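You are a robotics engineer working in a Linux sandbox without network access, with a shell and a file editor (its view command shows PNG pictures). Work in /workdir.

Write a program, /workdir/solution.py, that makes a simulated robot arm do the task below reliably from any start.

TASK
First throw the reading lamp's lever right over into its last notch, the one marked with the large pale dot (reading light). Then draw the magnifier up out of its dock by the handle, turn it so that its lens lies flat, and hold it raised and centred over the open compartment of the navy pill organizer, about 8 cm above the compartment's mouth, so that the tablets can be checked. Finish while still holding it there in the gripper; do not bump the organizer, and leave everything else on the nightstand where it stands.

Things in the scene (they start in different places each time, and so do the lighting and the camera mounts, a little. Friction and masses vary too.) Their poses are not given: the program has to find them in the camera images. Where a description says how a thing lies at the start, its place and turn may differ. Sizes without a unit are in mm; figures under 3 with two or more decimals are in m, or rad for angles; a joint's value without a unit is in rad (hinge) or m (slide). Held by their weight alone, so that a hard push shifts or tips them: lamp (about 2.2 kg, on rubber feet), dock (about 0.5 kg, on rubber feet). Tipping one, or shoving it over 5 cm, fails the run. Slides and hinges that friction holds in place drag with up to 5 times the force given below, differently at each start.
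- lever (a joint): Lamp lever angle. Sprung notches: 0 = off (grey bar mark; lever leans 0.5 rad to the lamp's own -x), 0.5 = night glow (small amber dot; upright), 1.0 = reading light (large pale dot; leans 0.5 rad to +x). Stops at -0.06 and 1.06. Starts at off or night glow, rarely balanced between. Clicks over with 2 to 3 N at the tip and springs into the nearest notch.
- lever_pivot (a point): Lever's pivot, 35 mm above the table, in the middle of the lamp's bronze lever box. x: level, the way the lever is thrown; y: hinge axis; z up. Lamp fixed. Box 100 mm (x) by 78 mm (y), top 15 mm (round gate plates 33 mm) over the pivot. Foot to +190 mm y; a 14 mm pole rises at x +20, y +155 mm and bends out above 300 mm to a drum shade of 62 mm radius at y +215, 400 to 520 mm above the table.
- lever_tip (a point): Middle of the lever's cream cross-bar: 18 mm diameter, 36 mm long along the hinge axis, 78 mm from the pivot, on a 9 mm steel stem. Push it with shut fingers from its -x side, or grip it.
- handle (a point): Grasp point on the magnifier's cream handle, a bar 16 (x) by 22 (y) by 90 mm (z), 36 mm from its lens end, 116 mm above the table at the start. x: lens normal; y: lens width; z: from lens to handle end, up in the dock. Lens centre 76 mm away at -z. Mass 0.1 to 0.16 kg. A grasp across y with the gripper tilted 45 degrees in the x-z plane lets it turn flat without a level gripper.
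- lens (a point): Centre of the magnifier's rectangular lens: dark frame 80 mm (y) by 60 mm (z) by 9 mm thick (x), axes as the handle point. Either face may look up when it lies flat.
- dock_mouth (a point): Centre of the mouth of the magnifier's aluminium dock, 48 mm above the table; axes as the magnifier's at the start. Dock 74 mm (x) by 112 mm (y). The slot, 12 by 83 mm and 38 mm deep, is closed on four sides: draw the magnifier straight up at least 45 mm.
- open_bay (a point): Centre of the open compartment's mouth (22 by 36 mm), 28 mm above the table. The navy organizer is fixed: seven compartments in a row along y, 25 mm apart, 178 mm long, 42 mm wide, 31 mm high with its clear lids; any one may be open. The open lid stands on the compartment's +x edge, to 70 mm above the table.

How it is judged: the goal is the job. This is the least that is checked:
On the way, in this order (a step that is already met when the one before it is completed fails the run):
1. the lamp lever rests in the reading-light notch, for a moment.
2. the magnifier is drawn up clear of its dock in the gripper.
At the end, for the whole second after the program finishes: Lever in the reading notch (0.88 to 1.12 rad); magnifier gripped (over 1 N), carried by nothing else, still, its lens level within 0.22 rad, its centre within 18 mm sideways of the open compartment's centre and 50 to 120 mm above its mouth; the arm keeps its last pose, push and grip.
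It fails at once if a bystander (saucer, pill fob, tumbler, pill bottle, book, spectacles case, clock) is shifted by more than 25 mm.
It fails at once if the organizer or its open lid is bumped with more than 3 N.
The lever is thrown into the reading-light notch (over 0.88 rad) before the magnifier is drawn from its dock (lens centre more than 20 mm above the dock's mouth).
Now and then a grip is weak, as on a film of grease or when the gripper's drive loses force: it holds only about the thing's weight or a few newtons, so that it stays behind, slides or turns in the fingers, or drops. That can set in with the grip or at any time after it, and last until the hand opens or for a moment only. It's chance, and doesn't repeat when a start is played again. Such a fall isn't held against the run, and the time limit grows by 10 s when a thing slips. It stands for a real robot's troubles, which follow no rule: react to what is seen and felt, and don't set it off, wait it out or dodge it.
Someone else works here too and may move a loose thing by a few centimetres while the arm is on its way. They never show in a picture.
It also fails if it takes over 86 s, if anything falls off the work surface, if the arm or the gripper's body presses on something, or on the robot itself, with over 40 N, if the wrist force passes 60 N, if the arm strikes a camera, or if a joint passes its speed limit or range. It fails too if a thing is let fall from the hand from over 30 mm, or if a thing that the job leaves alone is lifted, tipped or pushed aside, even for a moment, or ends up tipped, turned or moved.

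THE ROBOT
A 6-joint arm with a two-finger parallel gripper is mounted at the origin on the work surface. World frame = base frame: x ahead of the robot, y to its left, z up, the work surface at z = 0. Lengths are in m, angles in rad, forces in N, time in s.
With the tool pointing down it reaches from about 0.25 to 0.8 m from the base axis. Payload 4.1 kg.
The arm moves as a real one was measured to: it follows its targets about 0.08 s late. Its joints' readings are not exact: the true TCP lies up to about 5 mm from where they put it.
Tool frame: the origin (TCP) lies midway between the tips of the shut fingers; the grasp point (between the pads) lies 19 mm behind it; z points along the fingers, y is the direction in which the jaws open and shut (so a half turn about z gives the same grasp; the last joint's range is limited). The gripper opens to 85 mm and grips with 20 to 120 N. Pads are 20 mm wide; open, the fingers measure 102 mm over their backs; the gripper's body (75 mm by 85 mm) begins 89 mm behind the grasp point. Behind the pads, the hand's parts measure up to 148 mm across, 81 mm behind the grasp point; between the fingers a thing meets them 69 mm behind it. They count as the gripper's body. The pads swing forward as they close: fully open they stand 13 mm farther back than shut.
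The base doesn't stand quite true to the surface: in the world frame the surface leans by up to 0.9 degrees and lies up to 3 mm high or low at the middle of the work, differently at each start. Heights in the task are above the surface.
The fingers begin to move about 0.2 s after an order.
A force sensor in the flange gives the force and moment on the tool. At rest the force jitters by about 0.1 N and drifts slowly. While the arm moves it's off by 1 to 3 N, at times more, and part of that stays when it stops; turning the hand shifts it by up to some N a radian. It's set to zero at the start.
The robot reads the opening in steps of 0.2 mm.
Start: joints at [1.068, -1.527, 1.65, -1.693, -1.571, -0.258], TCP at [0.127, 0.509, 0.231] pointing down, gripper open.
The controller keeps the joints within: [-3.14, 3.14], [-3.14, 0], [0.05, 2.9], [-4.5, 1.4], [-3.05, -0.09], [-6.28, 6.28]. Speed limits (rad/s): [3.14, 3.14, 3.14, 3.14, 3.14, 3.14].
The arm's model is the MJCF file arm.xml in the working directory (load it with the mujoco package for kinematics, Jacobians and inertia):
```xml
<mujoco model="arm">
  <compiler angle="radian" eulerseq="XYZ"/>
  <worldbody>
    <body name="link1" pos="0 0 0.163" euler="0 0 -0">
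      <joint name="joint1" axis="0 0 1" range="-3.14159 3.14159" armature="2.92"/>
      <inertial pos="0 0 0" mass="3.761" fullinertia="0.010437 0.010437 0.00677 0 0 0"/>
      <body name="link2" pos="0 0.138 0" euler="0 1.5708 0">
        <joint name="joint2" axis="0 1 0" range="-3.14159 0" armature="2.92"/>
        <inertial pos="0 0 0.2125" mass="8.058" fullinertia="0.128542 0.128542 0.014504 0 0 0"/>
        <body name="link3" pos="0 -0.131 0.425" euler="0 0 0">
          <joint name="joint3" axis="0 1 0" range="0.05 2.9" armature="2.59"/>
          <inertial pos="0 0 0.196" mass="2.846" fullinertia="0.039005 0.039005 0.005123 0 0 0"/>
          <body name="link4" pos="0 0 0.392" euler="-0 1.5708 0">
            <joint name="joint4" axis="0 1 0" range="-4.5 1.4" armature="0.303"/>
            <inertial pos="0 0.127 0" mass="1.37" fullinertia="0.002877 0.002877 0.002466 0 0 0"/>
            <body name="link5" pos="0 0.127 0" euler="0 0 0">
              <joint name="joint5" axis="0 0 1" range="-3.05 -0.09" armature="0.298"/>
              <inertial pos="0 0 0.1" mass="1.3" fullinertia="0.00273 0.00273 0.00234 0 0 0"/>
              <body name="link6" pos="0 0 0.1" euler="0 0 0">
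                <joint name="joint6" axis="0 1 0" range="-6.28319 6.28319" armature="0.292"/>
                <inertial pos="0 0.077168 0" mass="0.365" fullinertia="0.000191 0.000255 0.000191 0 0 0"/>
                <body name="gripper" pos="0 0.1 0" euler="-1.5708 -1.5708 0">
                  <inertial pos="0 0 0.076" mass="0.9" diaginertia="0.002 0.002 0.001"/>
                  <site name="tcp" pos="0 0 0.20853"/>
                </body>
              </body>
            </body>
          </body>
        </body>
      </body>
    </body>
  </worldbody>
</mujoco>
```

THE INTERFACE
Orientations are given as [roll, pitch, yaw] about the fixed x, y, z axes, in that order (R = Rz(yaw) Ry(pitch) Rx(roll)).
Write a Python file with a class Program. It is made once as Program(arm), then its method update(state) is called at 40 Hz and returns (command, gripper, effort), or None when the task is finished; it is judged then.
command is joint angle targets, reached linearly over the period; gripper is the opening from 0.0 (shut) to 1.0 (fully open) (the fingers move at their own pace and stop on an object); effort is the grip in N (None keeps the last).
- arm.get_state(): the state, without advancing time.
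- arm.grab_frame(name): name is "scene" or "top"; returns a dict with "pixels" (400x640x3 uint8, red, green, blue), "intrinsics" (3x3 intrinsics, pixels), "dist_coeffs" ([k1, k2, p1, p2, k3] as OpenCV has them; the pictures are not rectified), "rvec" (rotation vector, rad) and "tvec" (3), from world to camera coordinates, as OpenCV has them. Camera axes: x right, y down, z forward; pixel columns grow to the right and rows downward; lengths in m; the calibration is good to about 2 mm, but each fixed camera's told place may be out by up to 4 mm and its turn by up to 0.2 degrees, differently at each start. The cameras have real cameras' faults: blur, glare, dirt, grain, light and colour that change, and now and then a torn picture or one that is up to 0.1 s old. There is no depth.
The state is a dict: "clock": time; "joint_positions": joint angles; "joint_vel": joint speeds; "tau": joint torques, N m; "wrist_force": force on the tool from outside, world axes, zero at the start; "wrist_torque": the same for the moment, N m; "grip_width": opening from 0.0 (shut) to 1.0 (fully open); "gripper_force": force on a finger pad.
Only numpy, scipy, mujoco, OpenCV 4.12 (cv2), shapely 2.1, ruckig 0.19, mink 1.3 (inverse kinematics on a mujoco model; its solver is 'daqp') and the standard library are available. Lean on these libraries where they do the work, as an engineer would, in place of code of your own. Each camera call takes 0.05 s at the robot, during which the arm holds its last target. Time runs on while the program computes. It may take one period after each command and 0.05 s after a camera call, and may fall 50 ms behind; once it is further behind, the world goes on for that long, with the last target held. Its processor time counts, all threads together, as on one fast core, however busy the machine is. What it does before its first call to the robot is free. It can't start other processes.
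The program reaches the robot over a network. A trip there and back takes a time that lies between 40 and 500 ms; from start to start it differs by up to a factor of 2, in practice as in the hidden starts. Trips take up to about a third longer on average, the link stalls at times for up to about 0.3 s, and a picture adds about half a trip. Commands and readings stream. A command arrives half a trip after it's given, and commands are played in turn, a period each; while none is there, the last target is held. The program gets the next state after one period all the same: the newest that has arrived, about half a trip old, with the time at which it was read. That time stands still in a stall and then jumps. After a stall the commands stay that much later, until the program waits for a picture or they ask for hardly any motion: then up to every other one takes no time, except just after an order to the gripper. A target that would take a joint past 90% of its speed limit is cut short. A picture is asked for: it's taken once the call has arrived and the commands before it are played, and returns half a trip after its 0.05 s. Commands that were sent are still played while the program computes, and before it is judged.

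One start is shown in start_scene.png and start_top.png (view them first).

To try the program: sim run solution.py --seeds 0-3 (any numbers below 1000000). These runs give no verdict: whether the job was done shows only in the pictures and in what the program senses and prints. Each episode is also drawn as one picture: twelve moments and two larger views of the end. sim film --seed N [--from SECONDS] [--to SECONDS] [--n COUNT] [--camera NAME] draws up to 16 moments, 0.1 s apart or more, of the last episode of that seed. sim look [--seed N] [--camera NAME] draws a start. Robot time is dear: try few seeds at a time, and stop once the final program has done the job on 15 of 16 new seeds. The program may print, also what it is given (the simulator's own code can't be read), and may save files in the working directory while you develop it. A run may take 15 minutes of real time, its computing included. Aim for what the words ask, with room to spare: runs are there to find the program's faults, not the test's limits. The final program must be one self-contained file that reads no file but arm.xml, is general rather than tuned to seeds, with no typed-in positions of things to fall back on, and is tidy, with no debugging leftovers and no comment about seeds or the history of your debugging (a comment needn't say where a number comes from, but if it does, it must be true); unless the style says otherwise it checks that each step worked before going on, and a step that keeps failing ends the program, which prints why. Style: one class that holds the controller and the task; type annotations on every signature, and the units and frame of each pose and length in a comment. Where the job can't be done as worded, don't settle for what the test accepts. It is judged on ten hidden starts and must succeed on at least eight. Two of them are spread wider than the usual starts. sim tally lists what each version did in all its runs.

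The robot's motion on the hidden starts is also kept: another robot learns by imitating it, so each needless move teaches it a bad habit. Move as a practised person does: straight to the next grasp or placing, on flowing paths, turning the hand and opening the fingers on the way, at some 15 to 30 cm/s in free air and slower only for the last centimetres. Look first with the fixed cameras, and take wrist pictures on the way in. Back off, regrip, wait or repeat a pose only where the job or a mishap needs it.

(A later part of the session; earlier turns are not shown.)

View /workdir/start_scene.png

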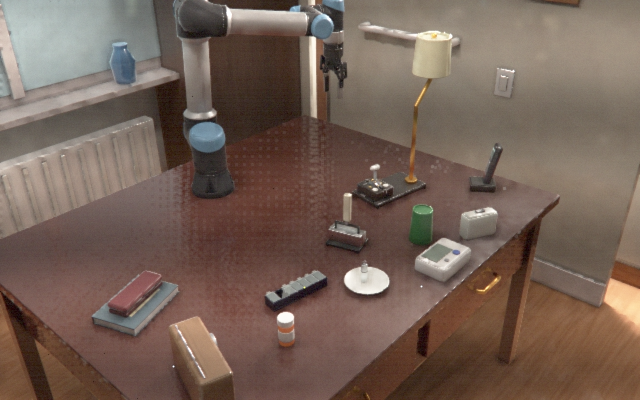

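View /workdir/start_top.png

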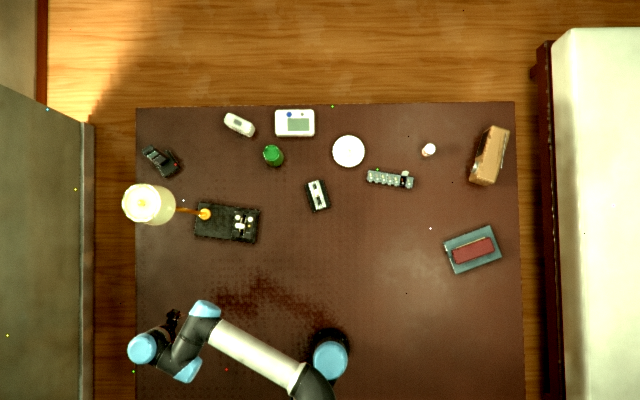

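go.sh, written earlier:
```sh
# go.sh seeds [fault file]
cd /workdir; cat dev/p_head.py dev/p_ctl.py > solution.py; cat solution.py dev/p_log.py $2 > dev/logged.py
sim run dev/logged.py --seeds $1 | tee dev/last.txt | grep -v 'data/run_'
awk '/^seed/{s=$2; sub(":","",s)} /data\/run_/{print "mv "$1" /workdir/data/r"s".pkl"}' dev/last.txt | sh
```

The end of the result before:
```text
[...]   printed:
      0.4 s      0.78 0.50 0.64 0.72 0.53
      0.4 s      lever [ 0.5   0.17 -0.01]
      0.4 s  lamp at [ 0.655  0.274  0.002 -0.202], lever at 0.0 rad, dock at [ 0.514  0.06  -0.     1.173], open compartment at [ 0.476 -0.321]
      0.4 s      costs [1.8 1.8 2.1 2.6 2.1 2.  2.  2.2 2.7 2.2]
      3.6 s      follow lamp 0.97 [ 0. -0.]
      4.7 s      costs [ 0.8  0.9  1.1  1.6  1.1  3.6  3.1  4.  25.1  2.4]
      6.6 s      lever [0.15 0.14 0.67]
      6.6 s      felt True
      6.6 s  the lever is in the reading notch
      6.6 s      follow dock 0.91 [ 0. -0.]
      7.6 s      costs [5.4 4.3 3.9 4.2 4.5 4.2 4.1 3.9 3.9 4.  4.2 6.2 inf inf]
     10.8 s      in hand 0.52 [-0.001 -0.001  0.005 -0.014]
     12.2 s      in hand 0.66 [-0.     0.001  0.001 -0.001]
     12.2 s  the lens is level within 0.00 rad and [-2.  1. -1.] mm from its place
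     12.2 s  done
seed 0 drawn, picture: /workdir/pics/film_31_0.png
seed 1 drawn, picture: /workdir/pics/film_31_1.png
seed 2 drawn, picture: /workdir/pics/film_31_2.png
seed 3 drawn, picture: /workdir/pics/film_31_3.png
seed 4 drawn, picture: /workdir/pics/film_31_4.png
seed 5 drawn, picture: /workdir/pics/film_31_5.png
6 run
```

```bash
cd /workdir/dev; python plot.py 2; python -c "
from common import *
d=pickle.load(open('../data/r2.pkl','rb'))
for l in d['log']:
    if 10.3<l['clock']<12.2: print(round(l['clock'],2),round(l['grip_width']*85,1),round(l['gripper_force'],1),l['wrist_force'].round(1),l['tcp'][2,3].round(3))
" | awk 'NR%2'
```

View /workdir/pics/film_31_2.png

```text
10.32 17.6 81.1 [-0.2  0.7  2.1] 0.106
10.37 17.6 81.1 [-0.4  0.6  2.5] 0.11
10.41 17.6 81.1 [-0.3  0.7  2.5] 0.115
10.47 17.6 81.1 [-0.4  0.4  2.3] 0.121
10.52 17.6 81.0 [0.6 0.2 0.2] 0.128
10.57 17.6 80.9 [ 0.2  0.4 -2.4] 0.137
10.61 17.6 80.8 [ 0.4  0.  -2.9] 0.146
10.67 17.6 80.9 [ 0.8  0.9 -3.2] 0.155
10.72 17.6 80.8 [ 0.8  1.5 -2.5] 0.165
10.77 17.6 80.8 [ 0.6  0.5 -2.5] 0.174
10.82 17.6 80.8 [ 0.2 -0.7 -2. ] 0.183
10.87 17.6 80.8 [-0.1 -0.2 -2.3] 0.193
10.92 17.6 80.8 [-0.1  0.2 -1.1] 0.201
10.97 17.6 80.8 [ 0.   1.2 -1.8] 0.208
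11.02 17.6 80.8 [-0.3  0.4 -1.4] 0.212
11.07 17.6 80.8 [-0.9 -0.  -0.7] 0.214
11.12 17.6 80.8 [-1.6  1.  -1.4] 0.215
11.17 17.6 80.8 [-0.7  0.9 -1.5] 0.214
11.22 17.6 80.9 [-0.   0.7 -0.3] 0.212
11.27 17.6 80.9 [-0.1  0.8 -1.5] 0.21
11.31 17.6 80.9 [-0.8 -0.5 -0.9] 0.208
11.37 17.6 80.9 [-0.8 -0.9 -1.5] 0.206
11.42 17.6 80.3 [ 1.2  0.3 -0.1] 0.204
11.47 17.6 80.3 [ 0.5 -0.2 -1.1] 0.202
11.52 21.0 16.4 [ 0.3  0.1 -2.3] 0.201
11.57 21.4 11.1 [ 0.3 -0.2 -1. ] 0.201
11.69 17.4 85.9 [-0.5 -0.2 -1.8] 0.201
11.74 17.4 85.9 [0.3 0.9 0.1] 0.201
11.79 17.4 85.9 [-0.1 -0.9  0.2] 0.201
11.84 17.4 85.9 [ 0.5 -1.8 -1.2] 0.2
11.89 17.4 85.9 [-0.3 -1.2 -1.2] 0.2
11.94 17.4 85.9 [-0.1 -0.9 -0.9] 0.2
11.99 17.4 85.9 [-0.3 -0.5 -0.8] 0.199
12.04 17.4 85.9 [ 0.  -0.5 -1.2] 0.199
12.09 17.4 85.9 [-0.2  0.2 -1.4] 0.198
12.13 17.4 85.9 [ 0.6  0.6 -2.3] 0.197
12.19 17.4 85.9 [ 1.  -0.1 -0.8] 0.197
```

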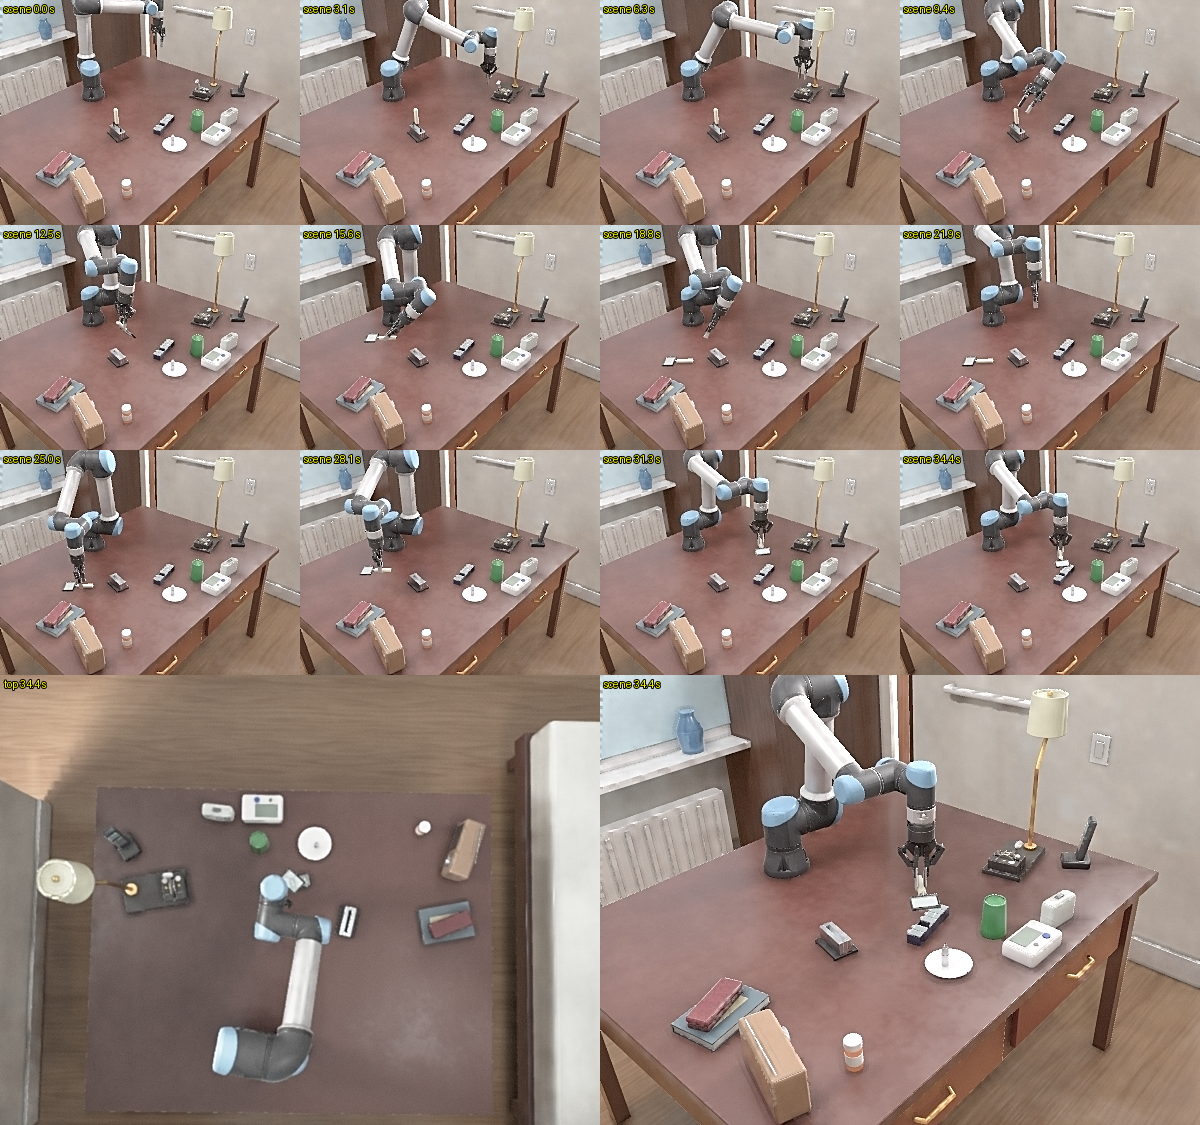

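```bash
cd /workdir/dev; python - <<'E'
from ed import F
h=F('p_head.py')
h.rep("CARRY_HEIGHT = 0.185 ","CARRY_HEIGHT = 0.2 ")
h.save()
c=F('p_ctl.py')
c.rep('''"""Whether the fingers are about as far apart as the handle is thick."""
        return abs(self.width() - HANDLE_WIDTH) < 0.008''','''"""Whether the fingers have shut on the handle; under load they flex and read less than its width."""
        return 0.006 < self.width() < HANDLE_WIDTH + 0.006''')
c.rep("self.width() < 0.008","self.width() < 0.004")
c.rep('''    def bump_guard''','''    def grip_failed(self) -> bool:
        """Whether the handle is gone, or the grip has been weak for more than a moment."""
        recent = [state for state in self.history if state["clock"] > self.state["clock"] - 0.5]
        return not self.holding() or all(state["gripper_force"] < WEAK_GRIP for state in recent + [self.state])

    def bump_guard''')
c.rep('self.state["gripper_force"] > 0.3 * GRIP','self.state["gripper_force"] > WEAK_GRIP')
h=F('p_head.py'); h.rep("GRIP, LIGHT_GRIP = 80.0, 20.0  # N","GRIP, LIGHT_GRIP, WEAK_GRIP = 80.0, 20.0, 25.0  # N: for carrying, for pivoting, too little to carry"); h.save()
c.rep("lambda: bumped() or not self.firm()","lambda: bumped() or self.grip_failed()")
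c.rep('''            turn = self.see_in_hand(glance=attempt == 0) if self.firm() else None
            if turn is None or not self.firm():''','''            turn = self.see_in_hand(glance=attempt == 0) if self.holding() else None
            if turn is None or not (yield from self.wait_for(self.firm, 0.2)):''')
c.rep('''            if (turned and turn) or turn > 0.45:
                self.note(f"the magnifier has turned {turn:.2f} rad in the fingers")
                return False
            turned += turn
''','''            if turn > 0.12:
                self.note(f"the magnifier has turned {turn:.2f} rad in the fingers")
                slips += 1
                if slips > 1 or turn > 0.45:
                    return False
''')
c.rep("target, turned = self.over_bay(HOLD_HEIGHT), 0.0","target, slips = self.over_bay(HOLD_HEIGHT), 0")
c.rep('''            legs = [(between(self.tcp, pose(error[2] * UP / 2) @ goal, 1), NEAR, SHUT)] if turn else []''','''            legs = [(pose(max(error[2], 0) * UP / 2) @ goal, NEAR, SHUT)] if turn > 0.12 else []''')
c.rep('''                if abs(slip[3]) < 0.08:  # too little to tell from the pictures' noise
                    slip, _ = fit(views, shape, slip * (1, 1, 1, 0), (0.002, 0.002, 0.002, 0), (0.005, 0.004, 0.015, 1), 0.4)
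''','')
c.rep("(score < 0.5 or abs(slip[3])","(score < 0.4 or abs(slip[3])")
c.rep('''            centres = np.vstack([centres, (RIM @ (tcp @ self.held).T)[:, :3]])
            radii = np.r_[radii, np.full(len(RIM), 0.005)]
''','''            centres = np.vstack([centres, (RIM @ (tcp @ self.held).T)[:, :3]])
            radii = np.r_[radii, np.full(len(RIM), 0.005)]
            if tcp[2, 3] > CARRY_HEIGHT - 0.025:  # leave room for it to swing down in the fingers
                centres, radii = np.vstack([centres, tcp[:3, 3] - 0.06 * UP]), np.r_[radii, 0.035]
''')
# per-thing calibration
c.rep("self.last_seen: dict[str, View] = {}  # the scene view in which a loose thing was last placed","self.last_seen: dict[str, list[View]] = {}  # the corrected views in which a loose thing was last placed")
c.rep('{"lamp": views[1], "dock": views[1]}','{"lamp": lamp_views, "dock": views}')
c.rep("displacement(self.last_seen[name], scene,","displacement(self.last_seen[name][1], scene,")
c.rep('''        views = self.look(["top"]) + [scene]
''','''        views = [{**view, "intrinsics": earlier["intrinsics"]}
                 for view, earlier in zip(self.look(["top"]) + [scene], self.last_seen[name])]
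''')
c.rep("score, seen, _ = locate(views, patches, guesses + [place, place + (*offset, 0, 0)], 0.42, 0.4, 1e-4)","score, seen, views = locate(views, patches, guesses + [place, place + (*offset, 0, 0)], 0.45, 0.5, 1e-4)")
c.rep("self.last_seen[name] = scene","self.last_seen[name] = views")
c.span("            scene, felt = self.look","            if self.lever == 1:",'''            scene, pushed = self.look(["scene"])[0], self.lamp
            felt = felt or self.felt_click()
            score, self.lever = self.read_lever([scene], NOTCHES)
            if score < 0.45 or self.lever < 1:
                self.lamp = self.follow("lamp", scene, LAMP, self.lamp)
                felt = felt and np.linalg.norm(self.lamp[:2] - pushed[:2]) < 0.012  # else the lamp gave way instead
                score, self.lever = self.read_lever([scene], NOTCHES)
            if score < (0.5 if felt else 0.35):  # the cross-bar is hidden or in shadow
                self.lever = 1.0 if felt else 0.0
            self.debug(f"felt {felt}")
''')
c.rep('''        for _ in range(TRIES):
            entry, finish''','''        felt = False
        for _ in range(TRIES):
            entry, finish''')
h=F('p_head.py'); h.rep("LEVER_GAP = ","NOTCHES = (0.0, 0.5, 1.0)  # rad: off, night glow, reading light\nLEVER_GAP = "); h.save()
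c.rep('''        rise = [self.moved((CARRY_HEIGHT - self.tcp[2, 3]) * UP)] if self.tcp[2, 3] < CARRY_HEIGHT - 0.04 else []''','''        rise = [self.moved((CARRY_HEIGHT + 0.015 - self.tcp[2, 3]) * UP)] if self.tcp[2, 3] < CARRY_HEIGHT else []''')
c.span("    def see_loose","        _, dock, dock_views",'''    def see_loose(self, views: list[View], near: Array, sure: float) -> bool:
        """Look for the magnifier in its dock, or fallen near a point (m, world frame); True if found."""
''')
c.rep('''        if score > 0.33:
            self.dock, self.fallen = dock, lying(params)
        return score > 0.33
''','''        handle = project(views[0], lying(params)[None, :3, 3]).round().astype(int)[0]
        if score < sure or not views[0]["clear"][min(handle[1], 399), min(handle[0], 639)]:
            return False
        if params[2] < self.dock[2] + 0.008 and np.abs(params[4:]).max() < 0.15:  # it lies flat on the table
            params[4:] = 0
        self.dock, self.fallen = dock, lying(params)
        return True
''')
c.span("    def find_again","    # ------------------------------------------------------------ the task",'''    def stand_aside(self, near: Array) -> Steps:
        """Move the empty hand to where both cameras can see the table round a point (m, world frame)."""
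        bearing, yaw = np.arctan2(near[1], near[0]), np.arctan2(self.tcp[1, 1], self.tcp[0, 1]) - np.pi / 2
        stations = [pose((reach * np.cos(bearing + swing), reach * np.sin(bearing + swing), 0.25), yaw * UP)
                    @ pose(rotvec=(0, np.pi, 0)) for reach in (0.3, 0.42) for swing in (-0.7, -0.35, 0, 0.45, 0.8)]
        routes = [[station] for station in stations if np.linalg.norm(station - self.tcp) > 0.15]
        watched = near + [(x, y, 0.02) for x in (-0.08, 0, 0.08) for y in (-0.08, 0, 0.08)]
        yield from self.travel(self.best_route(routes, self.opening, watched, 6.0), self.opening, self.opening)

    def find_again(self) -> Steps:
        """Let go, find the magnifier wherever it has come to rest, and stand off from its handle."""
        near = self.tcp[:3, 3] * (1, 1, 0)
        if self.opening == SHUT:
            yield from self.release(NARROW)
        if self.tcp[2, 3] < 0.13:
            yield from self.glide([(pose(0.04 * UP) @ self.tcp @ pose(-0.06 * UP), FAST, self.opening)])
        for attempt in range(TRIES + 1):
            views = self.look(frames=1 + attempt // 2)
            if not self.see_loose(views, near, 0.45 if attempt < 2 else 0.33):
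                yield from self.stand_aside(near)
                continue
            self.note("the magnifier is in its dock" if self.fallen is None
                      else f"the magnifier lies at {self.fallen[:3, 3].round(3)}")
            yield from self.approach(self.tcp)
            handle = self.resting()
            match, offset = displacement(views[1], self.look(["scene"])[0], placed(MAGNIFIER, handle), handle[2, 3])
            self.debug(f"still there {match:.2f} {offset}")
            if match < 0.5 or np.linalg.norm(offset) < 0.006:
                return
            near = handle[:3, 3] * (1, 1, 0)
        raise RuntimeError("the magnifier is nowhere to be seen")

''')
c.rep("cylinders: Array, watched: Array | None) -> float:","cylinders: Array, watched: Array | None,\n                   hiding: float) -> float:")
c.rep("cost += 1.5 * np.mean","cost += hiding * np.mean")
c.rep("watched: Array | None = None,\n                   without","watched: Array | None = None,\n                   hiding: float = 1.5, without")
c.rep("cylinders, watched) for route","cylinders, watched, hiding) for route")
c.rep('watched, ["dock"] if first else [])','watched, without=["dock"] if first else [])')
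c.save()
E
cd ..; sh dev/go.sh 6-17 | grep -v costs
```

```text
seed 6: ran (15.22 s, 1.27 s of it while the program computed)
  peaks (forces smoothed over 0.04 s; joint_speed as a share of its limit): {'wrist_N': 4.19, 'joint_speed': 0.38}
  printed:
      0.5 s      0.68 0.48 0.55 0.66 0.48
      0.5 s      lever [-0.01  0.11  0.42]
      0.5 s  lamp at [ 0.537  0.236  0.001 -0.04 ], lever at 0.5 rad, dock at [ 4.06e-01 -2.24e-01  1.00e-03 -1.41e+00], open compartment at [0.668 0.111]
      3.4 s      follow lamp 0.98 [ 0. -0.]
      7.0 s      lever [ 0.29 -0.01  0.02]
      7.0 s      follow lamp 0.95 [ 0. -0.]
      7.0 s      lever [ 0.29 -0.01  0.02]
      7.0 s      felt True
      7.0 s  the lever is in the reading notch
      7.0 s      follow dock 0.98 [ 0. -0.]
     11.1 s      in hand 0.18 [ 0.001  0.     0.007 -0.02 ]
     11.6 s      in hand 0.43 [ 0.001  0.     0.007 -0.02 ]
     11.6 s      in hand, searched 0.44 [ 0.001  0.     0.009 -0.02 ]
     13.6 s      in hand 0.37 [-0.    -0.     0.    -0.005]
     13.6 s      in hand, searched 0.37 [-0.    -0.     0.    -0.005]
     13.6 s  the lens is level within 0.00 rad and [-0.  0. -0.] mm from its place
     13.6 s  done
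seed 7: ran (15.12 s, 1.13 s of it while the program computed)
  peaks (forces smoothed over 0.04 s; joint_speed as a share of its limit): {'wrist_N': 5.04, 'joint_speed': 0.44}
  printed:
      0.5 s      0.79 0.31 0.58 0.71 0.48
      0.5 s      lever [-0.04 -0.11  0.41]
      0.5 s  lamp at [0.483 0.349 0.    0.44 ], lever at 0.5 rad, dock at [ 5.650e-01 -2.710e-01  1.000e-03  1.327e+00], open compartment at [ 0.694 -0.072]
      3.5 s      follow lamp 0.98 [ 0. -0.]
      7.8 s      lever [-0.06  0.13  0.6 ]
      7.8 s      felt True
      7.8 s  the lever is in the reading notch
      7.8 s      follow dock 0.99 [ 0. -0.]
     11.9 s      in hand 0.51 [-0.001 -0.     0.002 -0.006]
     13.6 s      in hand 0.59 [-0.002  0.    -0.    -0.013]
     13.6 s  the lens is level within 0.01 rad and [-0.  1. -1.] mm from its place
     13.6 s  done
seed 8: ran (15.32 s, 1.3 s of it while the program computed)
  peaks (forces smoothed over 0.04 s; joint_speed as a share of its limit): {'wrist_N': 8.39, 'joint_speed': 0.37}; upsets: ['lamp was moved 16 mm at 3.0 s']
  printed:
      0.5 s      0.76 0.47 0.70 0.79 0.58
      0.5 s      lever [-0.07  0.08  0.64]
      0.5 s  lamp at [ 0.607  0.287 -0.002  0.001], lever at 0.5 rad, dock at [ 0.657  0.075 -0.002  1.218], open compartment at [ 0.528 -0.393]
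      3.7 s      follow lamp 0.78 [0.0058 0.0141]
      3.9 s  the lamp stands 16 mm from where it was
      3.9 s      0.49 [ 0.6161  0.2995 -0.0015 -0.0055]
      6.8 s      lever [0.37 0.   0.4 ]
      6.8 s      follow lamp 0.90 [ 0. -0.]
      6.8 s      lever [0.37 0.   0.4 ]
      6.8 s      felt True
      6.8 s  the lever is in the reading notch
      6.8 s      follow dock 0.98 [ 0. -0.]
     11.4 s      in hand 0.36 [-0.001 -0.001  0.001 -0.002]
     12.0 s      in hand 0.49 [-0.001 -0.002  0.002 -0.02 ]
     12.0 s      in hand, searched 0.54 [-0.002 -0.003  0.003  0.033]
     13.9 s      in hand 0.61 [0.    0.    0.    0.003]
     13.9 s  the lens is level within 0.00 rad and [-0.  0.  0.] mm from its place
     13.9 s  done
seed 9: ran (15.09 s, 1.41 s of it while the program computed)
  peaks (forces smoothed over 0.04 s; joint_speed as a share of its limit): {'wrist_N': 5.09, 'joint_speed': 0.42}; upsets: ['lamp was moved 22 mm at 2.5 s']
  printed:
      0.5 s      0.72 0.41 0.62 0.74 0.51
      0.5 s      lever [0.51 0.11 0.11]
      0.5 s  lamp at [0.506 0.355 0.002 0.412], lever at 0.0 rad, dock at [ 5.210e-01 -2.080e-01  1.000e-03 -1.468e+00], open compartment at [0.551 0.14 ]
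      3.2 s      follow lamp 0.88 [-0.0198 -0.0076]
      3.5 s  the lamp stands 22 mm from where it was
      3.5 s      0.40 [0.4861 0.3464 0.002  0.3963]
      7.7 s      lever [-0.13  0.19  0.64]
      7.7 s      felt True
      7.7 s  the lever is in the reading notch
      7.7 s      follow dock 0.99 [ 0. -0.]
     11.6 s      in hand 0.54 [0.001 0.    0.    0.006]
     13.2 s      in hand 0.46 [-0.     0.001  0.001  0.011]
     13.2 s      in hand, searched 0.46 [-0.     0.001  0.001  0.011]
     13.2 s  the lens is level within 0.01 rad and [ 1. -1.  1.] mm from its place
     13.2 s  done
seed 10: ran (13.56 s, 1.21 s of it while the program computed)
  peaks (forces smoothed over 0.04 s; joint_speed as a share of its limit): {'wrist_N': 5.38, 'joint_speed': 0.46}
  printed:
      0.4 s      0.82 0.59 0.69 0.83 0.58
      0.4 s      lever [0.77 0.13 0.06]
      0.4 s  lamp at [ 0.509  0.287  0.003 -0.195], lever at 0.0 rad, dock at [ 0.488 -0.046 -0.     1.334], open compartment at [ 0.519 -0.32 ]
      3.2 s      follow lamp 0.99 [ 0. -0.]
      6.4 s      lever [-0.08  0.08  0.58]
      6.4 s      felt True
      6.4 s  the lever is in the reading notch
      6.4 s      follow dock 0.98 [ 0. -0.]
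     10.3 s      in hand 0.48 [-0.003 -0.001  0.002 -0.008]
     10.3 s      in hand, searched 0.57 [-0.002 -0.002  0.003  0.045]
     12.0 s      in hand 0.66 [-0.001  0.002 -0.     0.001]
     12.0 s  the lens is level within 0.00 rad and [-1.  2. -1.] mm from its place
     12.0 s  done
seed 11: ran (20.03 s, 3.63 s of it while the program computed)
  peaks (forces smoothed over 0.04 s; joint_speed as a share of its limit): {'wrist_N': 5.52, 'joint_speed': 0.45}
  printed:
      0.5 s      0.78 0.64 0.69 0.69 0.58
      2.2 s      0.81 0.04 0.72 0.75 0.59
      5.2 s      0.82 0.59 0.74 0.78 0.60
      5.2 s      lever [0.72 0.18 0.11]
      5.2 s  lamp at [ 0.439  0.405 -0.001 -0.048], lever at 0.0 rad, dock at [ 5.710e-01 -2.200e-02 -1.000e-03 -1.165e+00], open compartment at [ 0.569 -0.238]
      7.6 s      follow lamp 0.98 [ 0. -0.]
     11.3 s      lever [0.   0.12 0.68]
     11.3 s      felt True
     11.3 s  the lever is in the reading notch
     11.3 s      follow dock 1.00 [ 0. -0.]
     15.9 s      in hand 0.64 [-0.    -0.    -0.003 -0.   ]
     17.5 s      in hand 0.39 [ 0.001  0.001  0.    -0.046]
     17.5 s      in hand, searched 0.42 [ 0.002  0.     0.001 -0.075]
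     17.5 s  the lens is level within 0.07 rad and [ 0.  1. -8.] mm from its place
     17.5 s  done
seed 12: ran (16.06 s, 1.13 s of it while the program computed)
  peaks (forces smoothed over 0.04 s; joint_speed as a share of its limit): {'wrist_N': 5.83, 'joint_speed': 0.47}
  printed:
      0.7 s      0.79 0.46 0.62 0.74 0.51
      0.7 s      lever [0.68 0.22 0.15]
      0.7 s  lamp at [ 0.374  0.321 -0.001 -0.162], lever at 0.0 rad, dock at [ 0.537 -0.293 -0.002 -1.389], open compartment at [0.59  0.049]
      2.9 s      follow lamp 0.99 [ 0. -0.]
      7.4 s      lever [0.31 0.26 0.73]
      7.4 s      felt True
      7.4 s  the lever is in the reading notch
      7.4 s      follow dock 1.00 [ 0. -0.]
     11.5 s      in hand 0.26 [ 0.004  0.002  0.004 -0.024]
     12.3 s      in hand 0.48 [ 0.004  0.002  0.007 -0.03 ]
     12.3 s      in hand, searched 0.48 [ 0.004  0.002  0.007 -0.03 ]
     14.5 s      in hand 0.58 [ 0.001  0.    -0.    -0.004]
     14.5 s  the lens is level within 0.00 rad and [ 0. -0. -1.] mm from its place
     14.5 s  done
seed 13: ran (15.13 s, 0.69 s of it while the program computed)
  peaks (forces smoothed over 0.04 s; joint_speed as a share of its limit): {'wrist_N': 4.94, 'joint_speed': 0.47}; upsets: ['lamp was moved 32 mm at 2.7 s']
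  printed:
      0.7 s      0.80 0.55 0.67 0.78 0.57
      0.7 s      lever [ 0.53  0.16 -0.  ]
      0.7 s  lamp at [ 0.63   0.302  0.001 -0.178], lever at 0.0 rad, dock at [ 6.000e-01  6.300e-02 -1.000e-03 -1.205e+00], open compartment at [ 0.586 -0.143]
      3.6 s      follow lamp 0.74 [-0.0182 -0.0248]
      4.0 s  the lamp stands 32 mm from where it was
      4.0 s      0.56 [ 0.6129  0.2753  0.0012 -0.1781]
      7.1 s      lever [0.01 0.06 0.71]
      7.1 s      felt True
      7.1 s  the lever is in the reading notch
      7.1 s      follow dock 0.99 [ 0. -0.]
     11.8 s      in hand 0.69 [-0.001 -0.     0.006 -0.019]
     13.6 s      in hand 0.71 [-0.002 -0.002 -0.001 -0.001]
     13.6 s  the lens is level within 0.00 rad and [ 1. -2.  2.] mm from its place
     13.6 s  done
seed 14: ran (19.18 s, 1.06 s of it while the program computed)
  peaks (forces smoothed over 0.04 s; joint_speed as a share of its limit): {'wrist_N': 5.42, 'joint_speed': 0.41}
  printed:
      0.5 s      0.76 0.58 0.66 0.76 0.55
      0.5 s      lever [ 0.7  -0.01  0.01]
      0.5 s  lamp at [0.563 0.338 0.001 0.107], lever at 0.0 rad, dock at [ 0.563 -0.146  0.    -1.151], open compartment at [0.541 0.028]
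      3.3 s      follow lamp 0.94 [ 0. -0.]
      7.1 s      lever [0.22 0.21 0.68]
      7.1 s      felt True
      7.1 s  the lever is in the reading notch
      7.1 s      follow dock 0.95 [ 0. -0.]
      9.3 s  the magnifier has slipped or caught on something
      9.3 s  laying the magnifier down at [ 0.34 -0.16] to grip it afresh
     10.8 s      docked 0.53 [ 0.563 -0.146  0.    -1.154]
     10.8 s  the magnifier is in its dock
     12.0 s      still there 0.93 [ 0. -0.]
     16.0 s      in hand 0.52 [0.003 0.    0.003 0.   ]
     17.6 s      in hand 0.64 [ 0.001 -0.001  0.     0.01 ]
     17.6 s  the lens is level within 0.01 rad and [-1. -0.  0.] mm from its place
     17.6 s  done
seed 15: ran (15.39 s, 0.85 s of it while the program computed)
  peaks (forces smoothed over 0.04 s; joint_speed as a share of its limit): {'wrist_N': 4.62, 'joint_speed': 0.51}
  printed:
      0.5 s      0.74 0.46 0.64 0.71 0.54
      0.5 s      lever [ 0.07 -0.09  0.63]
      0.5 s  lamp at [0.601 0.379 0.002 0.039], lever at 0.5 rad, dock at [ 0.505 -0.351 -0.002 -1.279], open compartment at [0.598 0.067]
      3.5 s      follow lamp 0.99 [ 0. -0.]
      8.2 s      lever [0.07 0.12 0.65]
      8.2 s      felt True
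      8.2 s  the lever is in the reading notch
      8.2 s      follow dock 1.00 [ 0. -0.]
     12.3 s      in hand 0.55 [ 0.001  0.    -0.002  0.01 ]
     13.9 s      in hand 0.67 [-0.  0.  0.  0.]
     13.9 s  the lens is level within 0.00 rad and [ 0. -0.  0.] mm from its place
     13.9 s  done
seed 16: stopped at 21.42 s: the force at the wrist passed 60 N (21.42 s, 1.48 s of it while the program computed)
  peaks (forces smoothed over 0.04 s; joint_speed as a share of its limit): {'wrist_N': 63.53, 'joint_speed': 0.5}; upsets: ['lamp was moved 20 mm at 2.0 s']
  printed:
      0.5 s      0.76 0.64 0.63 0.75 0.52
      0.5 s      lever [0.13 0.03 0.67]
      0.5 s  lamp at [ 0.417  0.222  0.001 -0.125], lever at 0.5 rad, dock at [ 0.467 -0.209  0.     1.35 ], open compartment at [0.568 0.134]
      3.0 s      follow lamp 0.93 [ 0.0195 -0.0026]
      3.3 s  the lamp stands 20 mm from where it was
      3.3 s      0.62 [ 0.4369  0.2188  0.0005 -0.1219]
      6.9 s      lever [0.25 0.09 0.59]
      6.9 s      felt True
      6.9 s  the lever is in the reading notch
      6.9 s      follow dock 0.98 [ 0. -0.]
      5.5]
      9.1 s  the magnifier has slipped or caught on something
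      9.1 s  laying the magnifier down at [ 0.22 -0.34] to grip it afresh
     12.1 s      in hand 0.64 [-0.001  0.001  0.005  0.067]
     16.2 s      docked -0.06 [ 0.467 -0.209  0.     1.345]
     16.2 s      loose [0.15, 0.42, 0.7] [ 0.253 -0.311  0.002  0.695  0.012 -0.003]
     16.2 s  the magnifier lies at [ 0.253 -0.311  0.01 ]
     18.2 s      still there 1.00 [ 0. -0.]
seed 17: ran (15.02 s, 0.75 s of it while the program computed)
  peaks (forces smoothed over 0.04 s; joint_speed as a share of its limit): {'wrist_N': 6.33, 'joint_speed': 0.55}
  printed:
      0.5 s      0.75 0.43 0.65 0.77 0.55
      0.5 s      lever [0.54 0.04 0.11]
      0.5 s  lamp at [ 0.55   0.262  0.002 -0.195], lever at 0.0 rad, dock at [ 0.479 -0.07  -0.002  1.441], open compartment at [ 0.476 -0.325]
      3.2 s      follow lamp 1.00 [ 0. -0.]
      6.5 s      lever [ 0.08 -0.    0.07]
      6.5 s      follow lamp 0.97 [ 0. -0.]
      6.5 s      lever [ 0.08 -0.    0.07]
      6.5 s      felt True
      6.5 s  the lever is in the reading notch
      6.5 s      follow dock 0.98 [ 0. -0.]
     11.2 s      in hand 0.51 [ 0.002 -0.001  0.005  0.086]
     11.8 s      in hand 0.61 [ 0.    -0.004  0.004  0.086]
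     13.5 s      in hand 0.60 [-0.    -0.002  0.     0.011]
     13.5 s  the lens is level within 0.01 rad and [-1.  2. -1.] mm from its place
     13.5 s  done
seed 6 drawn, picture: /workdir/pics/film_43_6.png
seed 7 drawn, picture: /workdir/pics/film_43_7.png
seed 8 drawn, picture: /workdir/pics/film_43_8.png
seed 9 drawn, picture: /workdir/pics/film_43_9.png
seed 10 drawn, picture: /workdir/pics/film_43_10.png
seed 11 drawn, picture: /workdir/pics/film_43_11.png
seed 12 drawn, picture: /workdir/pics/film_43_12.png
seed 13 drawn, picture: /workdir/pics/film_43_13.png
seed 14 drawn, picture: /workdir/pics/film_43_14.png
seed 15 drawn, picture: /workdir/pics/film_43_15.png
seed 16 drawn, picture: /workdir/pics/film_43_16.png
seed 17 drawn, picture: /workdir/pics/film_43_17.png
12 run
```

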